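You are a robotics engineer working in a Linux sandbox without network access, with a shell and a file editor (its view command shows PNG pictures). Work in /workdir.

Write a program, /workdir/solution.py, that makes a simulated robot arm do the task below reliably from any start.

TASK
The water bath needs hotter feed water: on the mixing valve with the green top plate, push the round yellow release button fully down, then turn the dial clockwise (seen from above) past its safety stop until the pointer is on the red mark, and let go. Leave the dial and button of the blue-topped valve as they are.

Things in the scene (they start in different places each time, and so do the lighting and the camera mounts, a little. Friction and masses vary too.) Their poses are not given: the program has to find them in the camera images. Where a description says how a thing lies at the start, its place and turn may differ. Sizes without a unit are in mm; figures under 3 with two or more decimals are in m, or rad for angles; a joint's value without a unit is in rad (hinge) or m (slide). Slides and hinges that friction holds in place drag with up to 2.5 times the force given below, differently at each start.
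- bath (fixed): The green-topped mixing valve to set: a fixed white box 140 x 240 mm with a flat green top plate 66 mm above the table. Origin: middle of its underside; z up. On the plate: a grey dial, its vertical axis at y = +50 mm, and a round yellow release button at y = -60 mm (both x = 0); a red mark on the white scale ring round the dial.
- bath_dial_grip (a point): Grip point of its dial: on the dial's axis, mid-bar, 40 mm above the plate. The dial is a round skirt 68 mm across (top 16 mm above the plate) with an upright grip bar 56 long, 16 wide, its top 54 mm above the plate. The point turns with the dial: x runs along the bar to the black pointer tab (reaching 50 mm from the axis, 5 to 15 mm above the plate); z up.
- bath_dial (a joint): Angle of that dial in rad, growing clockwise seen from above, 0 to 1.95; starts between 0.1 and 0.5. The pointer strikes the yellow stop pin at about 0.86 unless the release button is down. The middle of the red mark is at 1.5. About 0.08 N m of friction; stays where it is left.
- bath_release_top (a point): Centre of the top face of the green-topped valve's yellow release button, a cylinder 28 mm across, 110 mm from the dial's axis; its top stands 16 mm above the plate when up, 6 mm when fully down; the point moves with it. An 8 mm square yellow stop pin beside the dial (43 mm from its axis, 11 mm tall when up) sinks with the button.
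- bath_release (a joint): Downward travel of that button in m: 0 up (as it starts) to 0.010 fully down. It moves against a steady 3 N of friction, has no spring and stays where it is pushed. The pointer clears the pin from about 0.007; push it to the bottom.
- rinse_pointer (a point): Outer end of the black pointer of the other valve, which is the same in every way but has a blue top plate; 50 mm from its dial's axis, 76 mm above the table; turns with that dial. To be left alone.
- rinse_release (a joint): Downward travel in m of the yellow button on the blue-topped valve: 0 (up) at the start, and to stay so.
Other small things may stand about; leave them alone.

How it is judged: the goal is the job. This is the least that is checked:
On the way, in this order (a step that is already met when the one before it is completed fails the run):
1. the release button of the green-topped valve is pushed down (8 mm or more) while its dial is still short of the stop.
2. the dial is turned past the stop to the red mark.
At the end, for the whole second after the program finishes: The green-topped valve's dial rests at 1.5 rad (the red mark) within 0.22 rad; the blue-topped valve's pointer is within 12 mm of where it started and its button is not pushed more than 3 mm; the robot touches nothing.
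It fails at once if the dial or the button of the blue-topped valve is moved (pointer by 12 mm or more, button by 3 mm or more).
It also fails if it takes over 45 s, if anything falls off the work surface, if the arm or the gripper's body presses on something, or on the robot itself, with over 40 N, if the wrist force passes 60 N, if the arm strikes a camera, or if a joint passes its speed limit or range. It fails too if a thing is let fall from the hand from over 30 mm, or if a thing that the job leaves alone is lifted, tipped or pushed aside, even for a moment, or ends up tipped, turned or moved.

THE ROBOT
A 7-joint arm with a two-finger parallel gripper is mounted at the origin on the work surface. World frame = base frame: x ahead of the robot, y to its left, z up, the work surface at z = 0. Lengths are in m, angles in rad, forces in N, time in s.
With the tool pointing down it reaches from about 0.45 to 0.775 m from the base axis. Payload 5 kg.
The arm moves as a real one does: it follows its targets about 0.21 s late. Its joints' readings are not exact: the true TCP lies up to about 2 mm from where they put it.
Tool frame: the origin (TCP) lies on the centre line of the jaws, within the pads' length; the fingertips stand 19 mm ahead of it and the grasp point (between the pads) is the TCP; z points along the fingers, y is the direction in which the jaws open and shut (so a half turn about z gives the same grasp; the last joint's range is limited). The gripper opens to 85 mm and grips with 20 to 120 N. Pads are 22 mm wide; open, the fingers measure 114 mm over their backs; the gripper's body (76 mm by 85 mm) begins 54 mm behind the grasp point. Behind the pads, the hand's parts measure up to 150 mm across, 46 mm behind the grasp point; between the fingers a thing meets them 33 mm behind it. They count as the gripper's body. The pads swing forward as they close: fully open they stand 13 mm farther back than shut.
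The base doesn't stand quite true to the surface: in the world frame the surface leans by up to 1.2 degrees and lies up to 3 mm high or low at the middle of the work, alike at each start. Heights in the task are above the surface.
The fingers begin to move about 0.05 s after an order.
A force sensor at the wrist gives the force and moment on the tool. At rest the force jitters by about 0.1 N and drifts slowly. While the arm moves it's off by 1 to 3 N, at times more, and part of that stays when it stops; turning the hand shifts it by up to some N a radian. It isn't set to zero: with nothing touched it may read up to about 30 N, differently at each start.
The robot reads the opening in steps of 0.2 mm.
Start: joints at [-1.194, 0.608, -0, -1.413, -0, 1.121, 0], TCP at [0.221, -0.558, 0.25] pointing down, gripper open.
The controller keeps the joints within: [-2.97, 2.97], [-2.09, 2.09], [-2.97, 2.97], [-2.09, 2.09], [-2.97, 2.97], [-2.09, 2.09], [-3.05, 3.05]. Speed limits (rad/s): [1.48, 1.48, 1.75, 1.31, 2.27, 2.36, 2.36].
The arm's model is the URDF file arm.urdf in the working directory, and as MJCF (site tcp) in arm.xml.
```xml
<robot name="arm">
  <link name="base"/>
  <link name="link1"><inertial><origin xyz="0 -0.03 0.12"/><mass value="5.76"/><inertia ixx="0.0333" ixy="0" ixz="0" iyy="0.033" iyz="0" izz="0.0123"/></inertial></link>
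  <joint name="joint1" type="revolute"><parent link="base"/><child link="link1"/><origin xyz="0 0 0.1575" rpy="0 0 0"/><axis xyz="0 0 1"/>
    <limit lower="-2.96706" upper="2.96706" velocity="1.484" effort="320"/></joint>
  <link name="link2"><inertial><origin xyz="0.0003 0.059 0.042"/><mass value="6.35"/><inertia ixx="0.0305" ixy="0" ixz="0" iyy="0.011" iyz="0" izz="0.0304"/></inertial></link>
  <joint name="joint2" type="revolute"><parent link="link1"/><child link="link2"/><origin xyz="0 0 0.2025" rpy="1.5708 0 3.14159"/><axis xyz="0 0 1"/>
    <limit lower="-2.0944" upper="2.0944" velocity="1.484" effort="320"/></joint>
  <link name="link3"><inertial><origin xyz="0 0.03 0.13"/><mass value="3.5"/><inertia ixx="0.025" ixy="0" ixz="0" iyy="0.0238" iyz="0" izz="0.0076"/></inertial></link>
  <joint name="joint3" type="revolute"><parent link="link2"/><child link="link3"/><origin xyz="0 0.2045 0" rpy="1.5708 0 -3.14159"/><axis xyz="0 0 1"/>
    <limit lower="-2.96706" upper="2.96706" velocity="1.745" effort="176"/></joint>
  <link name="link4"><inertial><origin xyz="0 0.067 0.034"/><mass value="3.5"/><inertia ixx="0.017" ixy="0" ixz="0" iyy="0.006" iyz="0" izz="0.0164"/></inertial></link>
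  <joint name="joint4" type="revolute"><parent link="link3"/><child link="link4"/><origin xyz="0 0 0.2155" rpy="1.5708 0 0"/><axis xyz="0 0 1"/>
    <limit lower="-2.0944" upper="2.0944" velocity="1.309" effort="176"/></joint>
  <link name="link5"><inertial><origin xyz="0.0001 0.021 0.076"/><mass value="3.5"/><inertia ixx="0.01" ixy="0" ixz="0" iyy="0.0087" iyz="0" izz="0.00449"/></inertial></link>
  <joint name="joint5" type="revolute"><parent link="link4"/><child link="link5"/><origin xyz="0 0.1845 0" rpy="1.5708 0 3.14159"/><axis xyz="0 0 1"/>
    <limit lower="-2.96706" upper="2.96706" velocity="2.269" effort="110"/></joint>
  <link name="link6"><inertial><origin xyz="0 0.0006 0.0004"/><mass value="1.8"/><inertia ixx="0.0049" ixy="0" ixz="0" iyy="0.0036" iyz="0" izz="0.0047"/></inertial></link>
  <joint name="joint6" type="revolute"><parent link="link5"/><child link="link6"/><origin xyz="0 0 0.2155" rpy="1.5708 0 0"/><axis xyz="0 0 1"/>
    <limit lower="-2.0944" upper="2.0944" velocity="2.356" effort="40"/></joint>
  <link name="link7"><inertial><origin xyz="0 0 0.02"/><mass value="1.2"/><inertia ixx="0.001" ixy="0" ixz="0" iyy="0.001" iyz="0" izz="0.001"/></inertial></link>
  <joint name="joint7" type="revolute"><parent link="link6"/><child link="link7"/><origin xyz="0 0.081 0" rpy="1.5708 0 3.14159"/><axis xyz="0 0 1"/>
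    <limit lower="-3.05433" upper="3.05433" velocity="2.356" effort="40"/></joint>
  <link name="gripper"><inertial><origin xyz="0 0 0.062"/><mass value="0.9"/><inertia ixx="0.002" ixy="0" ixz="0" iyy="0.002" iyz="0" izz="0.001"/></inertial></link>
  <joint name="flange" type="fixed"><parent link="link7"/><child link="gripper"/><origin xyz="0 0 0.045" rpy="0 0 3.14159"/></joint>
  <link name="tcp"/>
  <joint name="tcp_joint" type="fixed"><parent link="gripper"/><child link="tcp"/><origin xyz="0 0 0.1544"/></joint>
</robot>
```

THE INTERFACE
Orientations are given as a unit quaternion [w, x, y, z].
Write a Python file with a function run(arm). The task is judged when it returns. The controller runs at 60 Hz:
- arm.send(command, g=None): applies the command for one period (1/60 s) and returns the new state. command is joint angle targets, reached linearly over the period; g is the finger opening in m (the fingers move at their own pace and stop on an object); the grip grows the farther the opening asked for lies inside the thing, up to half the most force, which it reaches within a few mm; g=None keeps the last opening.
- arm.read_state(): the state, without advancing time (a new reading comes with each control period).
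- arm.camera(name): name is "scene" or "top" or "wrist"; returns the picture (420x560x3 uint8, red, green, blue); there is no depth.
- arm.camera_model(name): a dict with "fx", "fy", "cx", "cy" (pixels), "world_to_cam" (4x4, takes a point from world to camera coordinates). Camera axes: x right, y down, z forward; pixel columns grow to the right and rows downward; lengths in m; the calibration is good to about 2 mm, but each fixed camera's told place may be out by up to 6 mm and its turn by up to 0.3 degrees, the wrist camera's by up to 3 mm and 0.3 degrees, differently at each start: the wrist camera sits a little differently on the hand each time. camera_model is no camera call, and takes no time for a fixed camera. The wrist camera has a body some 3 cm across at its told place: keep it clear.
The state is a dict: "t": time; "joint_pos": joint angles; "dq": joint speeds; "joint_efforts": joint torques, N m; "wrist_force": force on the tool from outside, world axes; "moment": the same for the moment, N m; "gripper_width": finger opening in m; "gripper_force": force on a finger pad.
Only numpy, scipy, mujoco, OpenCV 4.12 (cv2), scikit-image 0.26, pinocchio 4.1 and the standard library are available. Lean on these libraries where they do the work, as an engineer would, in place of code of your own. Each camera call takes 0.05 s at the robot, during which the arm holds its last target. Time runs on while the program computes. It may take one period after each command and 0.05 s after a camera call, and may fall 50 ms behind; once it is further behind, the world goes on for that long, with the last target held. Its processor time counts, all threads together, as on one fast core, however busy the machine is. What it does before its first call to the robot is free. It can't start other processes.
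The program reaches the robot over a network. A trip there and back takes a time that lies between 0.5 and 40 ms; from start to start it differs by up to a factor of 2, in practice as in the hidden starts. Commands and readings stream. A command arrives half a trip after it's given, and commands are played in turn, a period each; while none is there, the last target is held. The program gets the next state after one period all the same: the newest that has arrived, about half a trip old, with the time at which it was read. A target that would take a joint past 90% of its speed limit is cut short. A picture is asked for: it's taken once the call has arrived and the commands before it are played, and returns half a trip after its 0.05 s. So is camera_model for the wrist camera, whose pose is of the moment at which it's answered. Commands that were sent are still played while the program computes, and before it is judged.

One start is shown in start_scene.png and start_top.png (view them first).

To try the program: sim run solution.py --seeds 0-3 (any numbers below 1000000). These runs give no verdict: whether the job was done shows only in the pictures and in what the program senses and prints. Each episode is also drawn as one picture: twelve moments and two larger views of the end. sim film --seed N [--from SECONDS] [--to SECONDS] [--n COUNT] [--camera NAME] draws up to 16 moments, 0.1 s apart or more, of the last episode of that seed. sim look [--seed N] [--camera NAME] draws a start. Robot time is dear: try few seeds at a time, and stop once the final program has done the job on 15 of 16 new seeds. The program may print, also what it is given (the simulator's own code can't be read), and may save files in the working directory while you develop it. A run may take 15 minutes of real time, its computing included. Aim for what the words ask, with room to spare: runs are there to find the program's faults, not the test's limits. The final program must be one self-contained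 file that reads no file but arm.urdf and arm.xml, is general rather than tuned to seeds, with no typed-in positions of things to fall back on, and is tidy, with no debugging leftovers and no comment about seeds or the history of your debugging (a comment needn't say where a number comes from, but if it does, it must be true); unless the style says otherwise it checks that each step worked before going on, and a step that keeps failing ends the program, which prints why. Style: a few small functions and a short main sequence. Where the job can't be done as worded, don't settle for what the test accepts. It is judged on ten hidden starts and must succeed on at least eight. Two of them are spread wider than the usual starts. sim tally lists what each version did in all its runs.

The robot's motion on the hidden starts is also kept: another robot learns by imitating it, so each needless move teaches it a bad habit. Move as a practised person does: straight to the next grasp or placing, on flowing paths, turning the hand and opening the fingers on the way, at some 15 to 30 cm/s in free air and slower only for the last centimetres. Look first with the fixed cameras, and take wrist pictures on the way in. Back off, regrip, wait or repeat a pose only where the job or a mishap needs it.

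View /workdir/start_scene.png

View /workdir/start_top.png

```bash
cd /workdir; ls -la; cat arm.xml; sim --help; sim run --help; sim look --help; nproc
```

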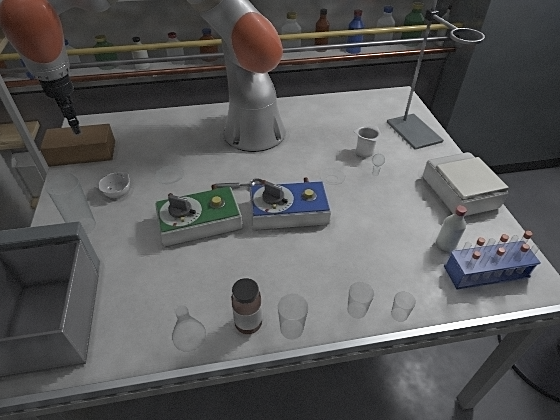

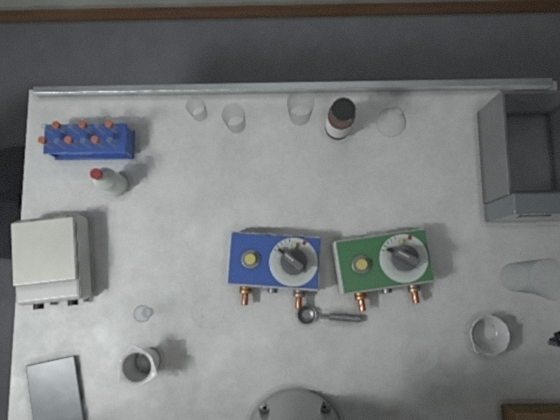

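```text
total 636
drwxr-xr-x  3 agent agent   4096 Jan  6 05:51 .
drwxr-xr-x 23 root  root    4096 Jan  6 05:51 ..
-rw-r--r--  1 agent agent   3293 Jan  1  1970 arm.urdf
-rw-r--r--  1 agent agent   2247 Jan  1  1970 arm.xml
drwxr-xr-x  2 agent agent   4096 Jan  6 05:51 pics
-rw-r--r--  1 agent agent 334494 Jan  1  1970 start_scene.png
-rw-r--r--  1 agent agent 292570 Jan  1  1970 start_top.png
<mujoco model="arm">
  <compiler angle="radian" eulerseq="XYZ"/>
  <worldbody>
    <body name="link1" pos="0 0 0.1575" euler="0 0 0">
      <joint name="joint1" axis="0 0 1" range="-2.96706 2.96706" armature="6.59"/>
      <inertial pos="0 -0.03 0.12" mass="5.76" fullinertia="0.0333 0.033 0.0123 0 0 0"/>
      <body name="link2" pos="0 0 0.2025" euler="1.5708 0 3.14159">
        <joint name="joint2" axis="0 0 1" range="-2.0944 2.0944" armature="6.58"/>
        <inertial pos="0.0003 0.059 0.042" mass="6.35" fullinertia="0.0305 0.011 0.0304 0 0 0"/>
        <body name="link3" pos="0 0.2045 0" euler="1.5708 0 -3.14159">
          <joint name="joint3" axis="0 0 1" range="-2.96706 2.96706" armature="3.12"/>
          <inertial pos="0 0.03 0.13" mass="3.5" fullinertia="0.025 0.0238 0.0076 0 0 0"/>
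          <body name="link4" pos="0 0 0.2155" euler="1.5708 0 0">
            <joint name="joint4" axis="0 0 1" range="-2.0944 2.0944" armature="3.12"/>
            <inertial pos="0 0.067 0.034" mass="3.5" fullinertia="0.017 0.006 0.0164 0 0 0"/>
            <body name="link5" pos="0 0.1845 0" euler="1.5708 0 3.14159">
              <joint name="joint5" axis="0 0 1" range="-2.96706 2.96706" armature="1.76"/>
              <inertial pos="0.0001 0.021 0.076" mass="3.5" fullinertia="0.01 0.0087 0.00449 0 0 0"/>
              <body name="link6" pos="0 0 0.2155" euler="1.5708 0 0">
                <joint name="joint6" axis="0 0 1" range="-2.0944 2.0944" armature="0.512"/>
                <inertial pos="0 0.0006 0.0004" mass="1.8" fullinertia="0.0049 0.0036 0.0047 0 0 0"/>
                <body name="link7" pos="0 0.081 0" euler="1.5708 0 3.14159">
                  <joint name="joint7" axis="0 0 1" range="-3.05433 3.05433" armature="0.504"/>
                  <inertial pos="0 0 0.02" mass="1.2" fullinertia="0.001 0.001 0.001 0 0 0"/>
                  <body name="gripper" pos="0 0 0.045" euler="0 0 3.14159">
                    <inertial pos="0 0 0.062" mass="0.9" diaginertia="0.002 0.002 0.001"/>
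                    <site name="tcp" pos="0 0 0.1544"/>
                  </body>
                </body>
              </body>
            </body>
          </body>
        </body>
      </body>
    </body>
  </worldbody>
</mujoco>usage: sim [-h] {run,look,film,tally} ...

positional arguments:
  {run,look,film,tally}

options:
  -h, --help            show this help message and exit
usage: sim run [-h] [--seeds SEEDS] [--film] program

positional arguments:
  program

options:
  -h, --help     show this help message and exit
  --seeds SEEDS
  --film
usage: sim look [-h] [--seed SEED] [--camera CAMERA]

options:
  -h, --help       show this help message and exit
  --seed SEED
  --camera CAMERA
4
```

```bash
cd /workdir; for s in 1 2 3 4 5 6 7 8; do sim look --seed $s --camera top; done; sim look --seed 1 --camera wrist; sim look --seed 1; ls pics; sim tally
```

```text
picture: /workdir/pics/look_1.png
picture: /workdir/pics/look_2.png
picture: /workdir/pics/look_3.png
picture: /workdir/pics/look_4.png
picture: /workdir/pics/look_5.png
picture: /workdir/pics/look_6.png
picture: /workdir/pics/look_7.png
picture: /workdir/pics/look_8.png
picture: /workdir/pics/look_9.png
picture: /workdir/pics/look_10.png
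look_1.png
look_10.png
look_2.png
look_3.png
look_4.png
look_5.png
look_6.png
look_7.png
look_8.png
look_9.png
no runs yet
```

```bash
cd /workdir; python -c "
import cv2,numpy as np
I=[cv2.imread(f'pics/look_{i}.png') for i in range(1,11)]
print([i.shape for i in I])
I=[cv2.resize(i,(560,420)) for i in I]
cv2.imwrite('m.png',np.vstack([np.hstack(I[k:k+3]) for k in (0,3,6)]))"
```

View /workdir/m.png

```text
[(420, 560, 3), (420, 560, 3), (420, 560, 3), (420, 560, 3), (420, 560, 3), (420, 560, 3), (420, 560, 3), (420, 560, 3), (420, 560, 3), (420, 560, 3)]
```

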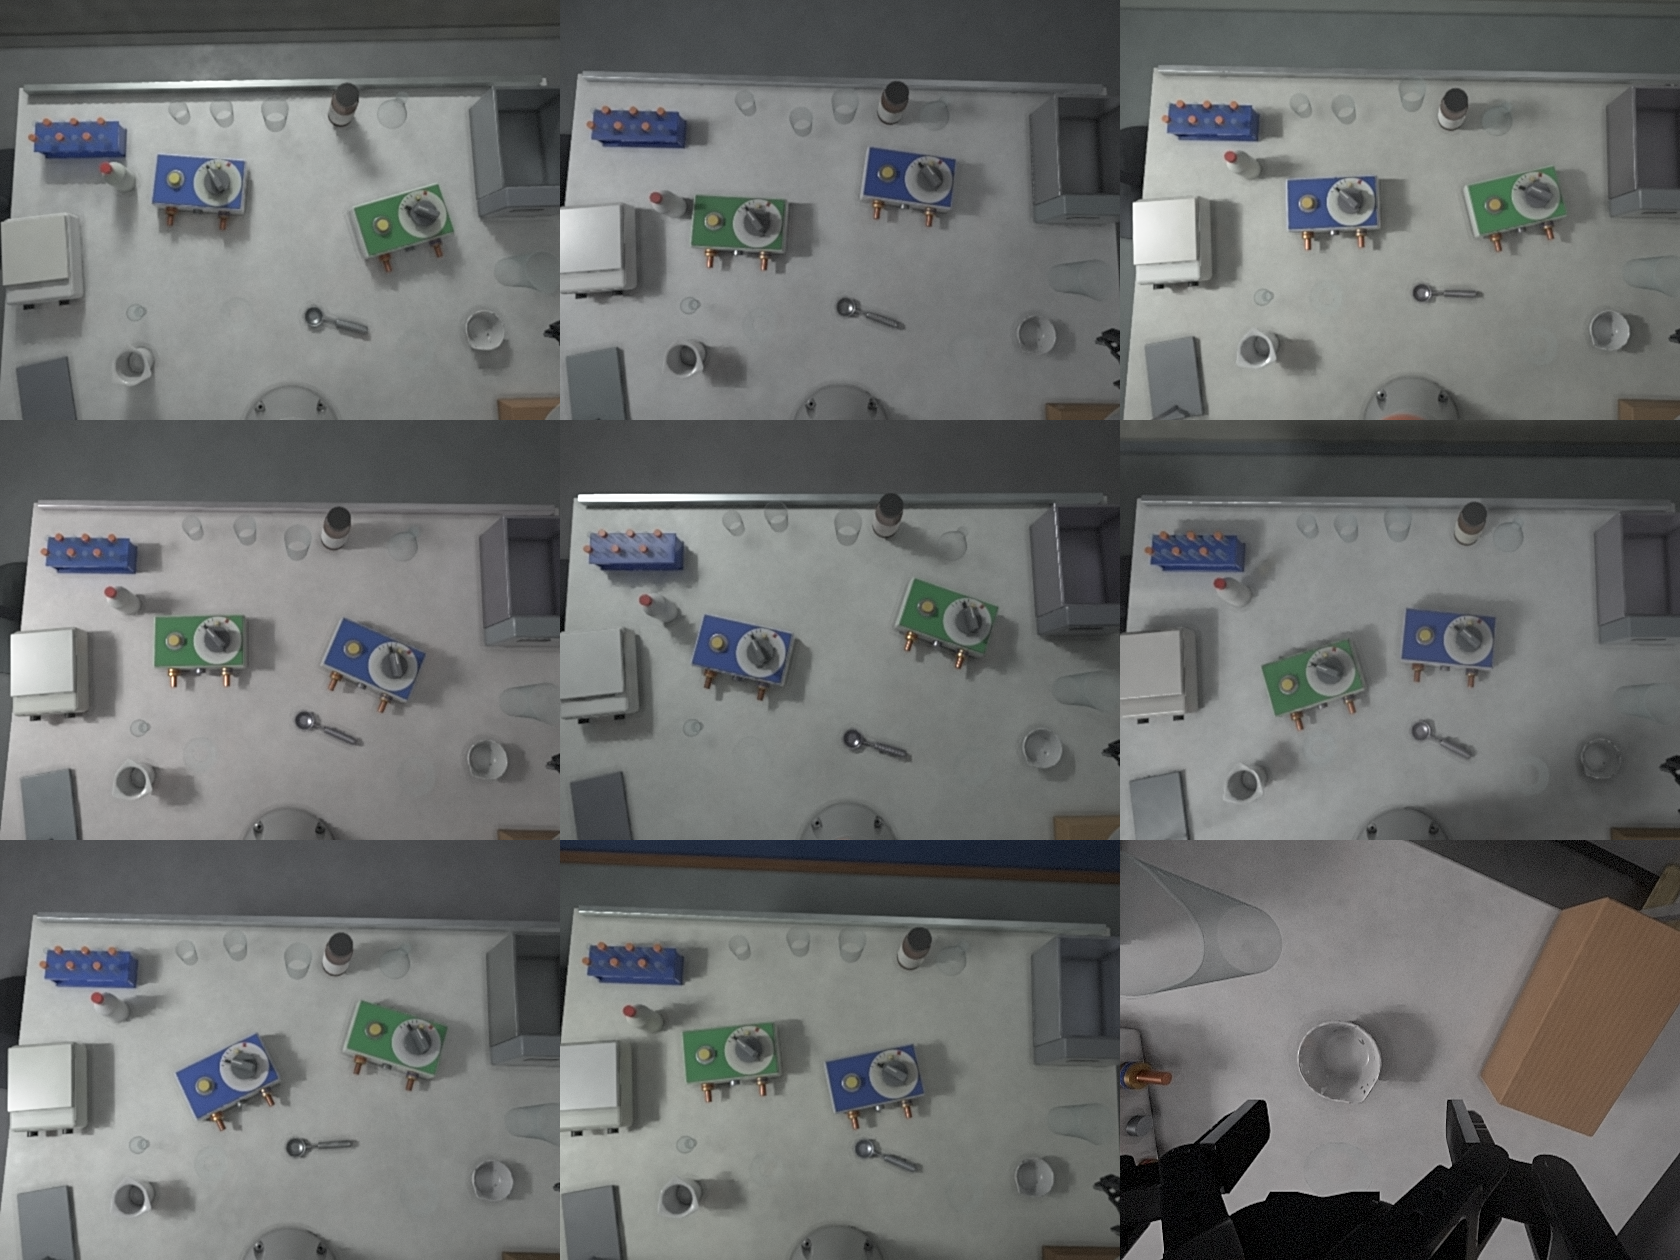

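```bash
cd /workdir; mkdir -p d; cat > probe.py <<'E'
import numpy as np, pickle, time
def run(arm):
    np.set_printoptions(precision=4,suppress=True)
    D={}
    for n in ('top','scene','wrist'):
        D[n]=(arm.camera(n),arm.camera_model(n)); print(n,D[n][1])
    D['s']=arm.read_state(); print(D['s'])
    pickle.dump(D,open('d/probe.pkl','wb'))
E
sim run probe.py --seeds 1; ls d pics; python -c "
import cv2
i=cv2.imread('pics/look_1.png')[160:290,330:480];j=cv2.imread('start_top.png')[200:330,310:460]
import numpy as np
cv2.imwrite('m.png',cv2.resize(np.hstack([i,j]),None,fx=5,fy=5,interpolation=cv2.INTER_CUBIC))"
```

View /workdir/m.png

View /workdir/pics/look_10.png

```text
seed 1: ran (1.52 s)
  peaks (forces smoothed over 0.04 s; joint_speed as a share of its limit): {'wrist_N': 0.03, 'joint_speed': 0.0}
  printed:
    top {'fx': 462.3579567716345, 'fy': 462.3579567716345, 'cx': 282.5765996935885, 'cy': 217.67126161874876, 'world_to_cam': array([[-0.02  , -0.9998,  0.0022,  0.0297],
           [-0.9872,  0.0194, -0.1581,  0.5493],
           [ 0.1581, -0.0053, -0.9874,  1.169 ],
           [ 0.    ,  0.    ,  0.    ,  1.    ]])}
    scene {'fx': 417.7940775481129, 'fy': 417.7940775481129, 'cx': 280.3537875696519, 'cy': 217.50504429164445, 'world_to_cam': array([[ 0.2342,  0.9722,  0.005 , -0.1538],
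           [ 0.699 , -0.1648, -0.6959, -0.3137],
           [-0.6757,  0.1665, -0.7181,  1.6134],
           [ 0.    ,  0.    ,  0.    ,  1.    ]])}
    wrist {'fx': 299.33603606679634, 'fy': 299.33603606679634, 'cx': 283.32946531627226, 'cy': 205.96515612444315, 'world_to_cam': array([[-0.9301, -0.3672, -0.0009, -0.0191],
           [-0.3524,  0.8919,  0.2834,  0.5387],
           [-0.1033,  0.2639, -0.959 ,  0.5495],
           [ 0.    ,  0.    ,  0.    ,  1.    ]])}
    {'t': 0.2167, 'joint_pos': array([-1.194 ,  0.6078, -0.    , -1.4132,  0.    ,  1.1206,  0.    ]), 'dq': array([ 0.002 ,  0.0011,  0.0007,  0.0005,  0.0013,  0.0005, -0.0018]), 'joint_efforts': array([ -0.6107, -58.4925,  -0.7948,  23.7628,  -0.7327,  -0.0303,
            -0.0245]), 'wrist_force': array([ 0.718 , -5.0288, -2.178 ]), 'moment': array([ 0.0145, -0.0017,  0.0078]), 'gripper_force': 0.0, 'gripper_width': 0.085337}
1 run
d:
probe.pkl

pics:
look_1.png
look_10.png
look_2.png
look_3.png
look_4.png
look_5.png
look_6.png
look_7.png
look_8.png
look_9.png
```

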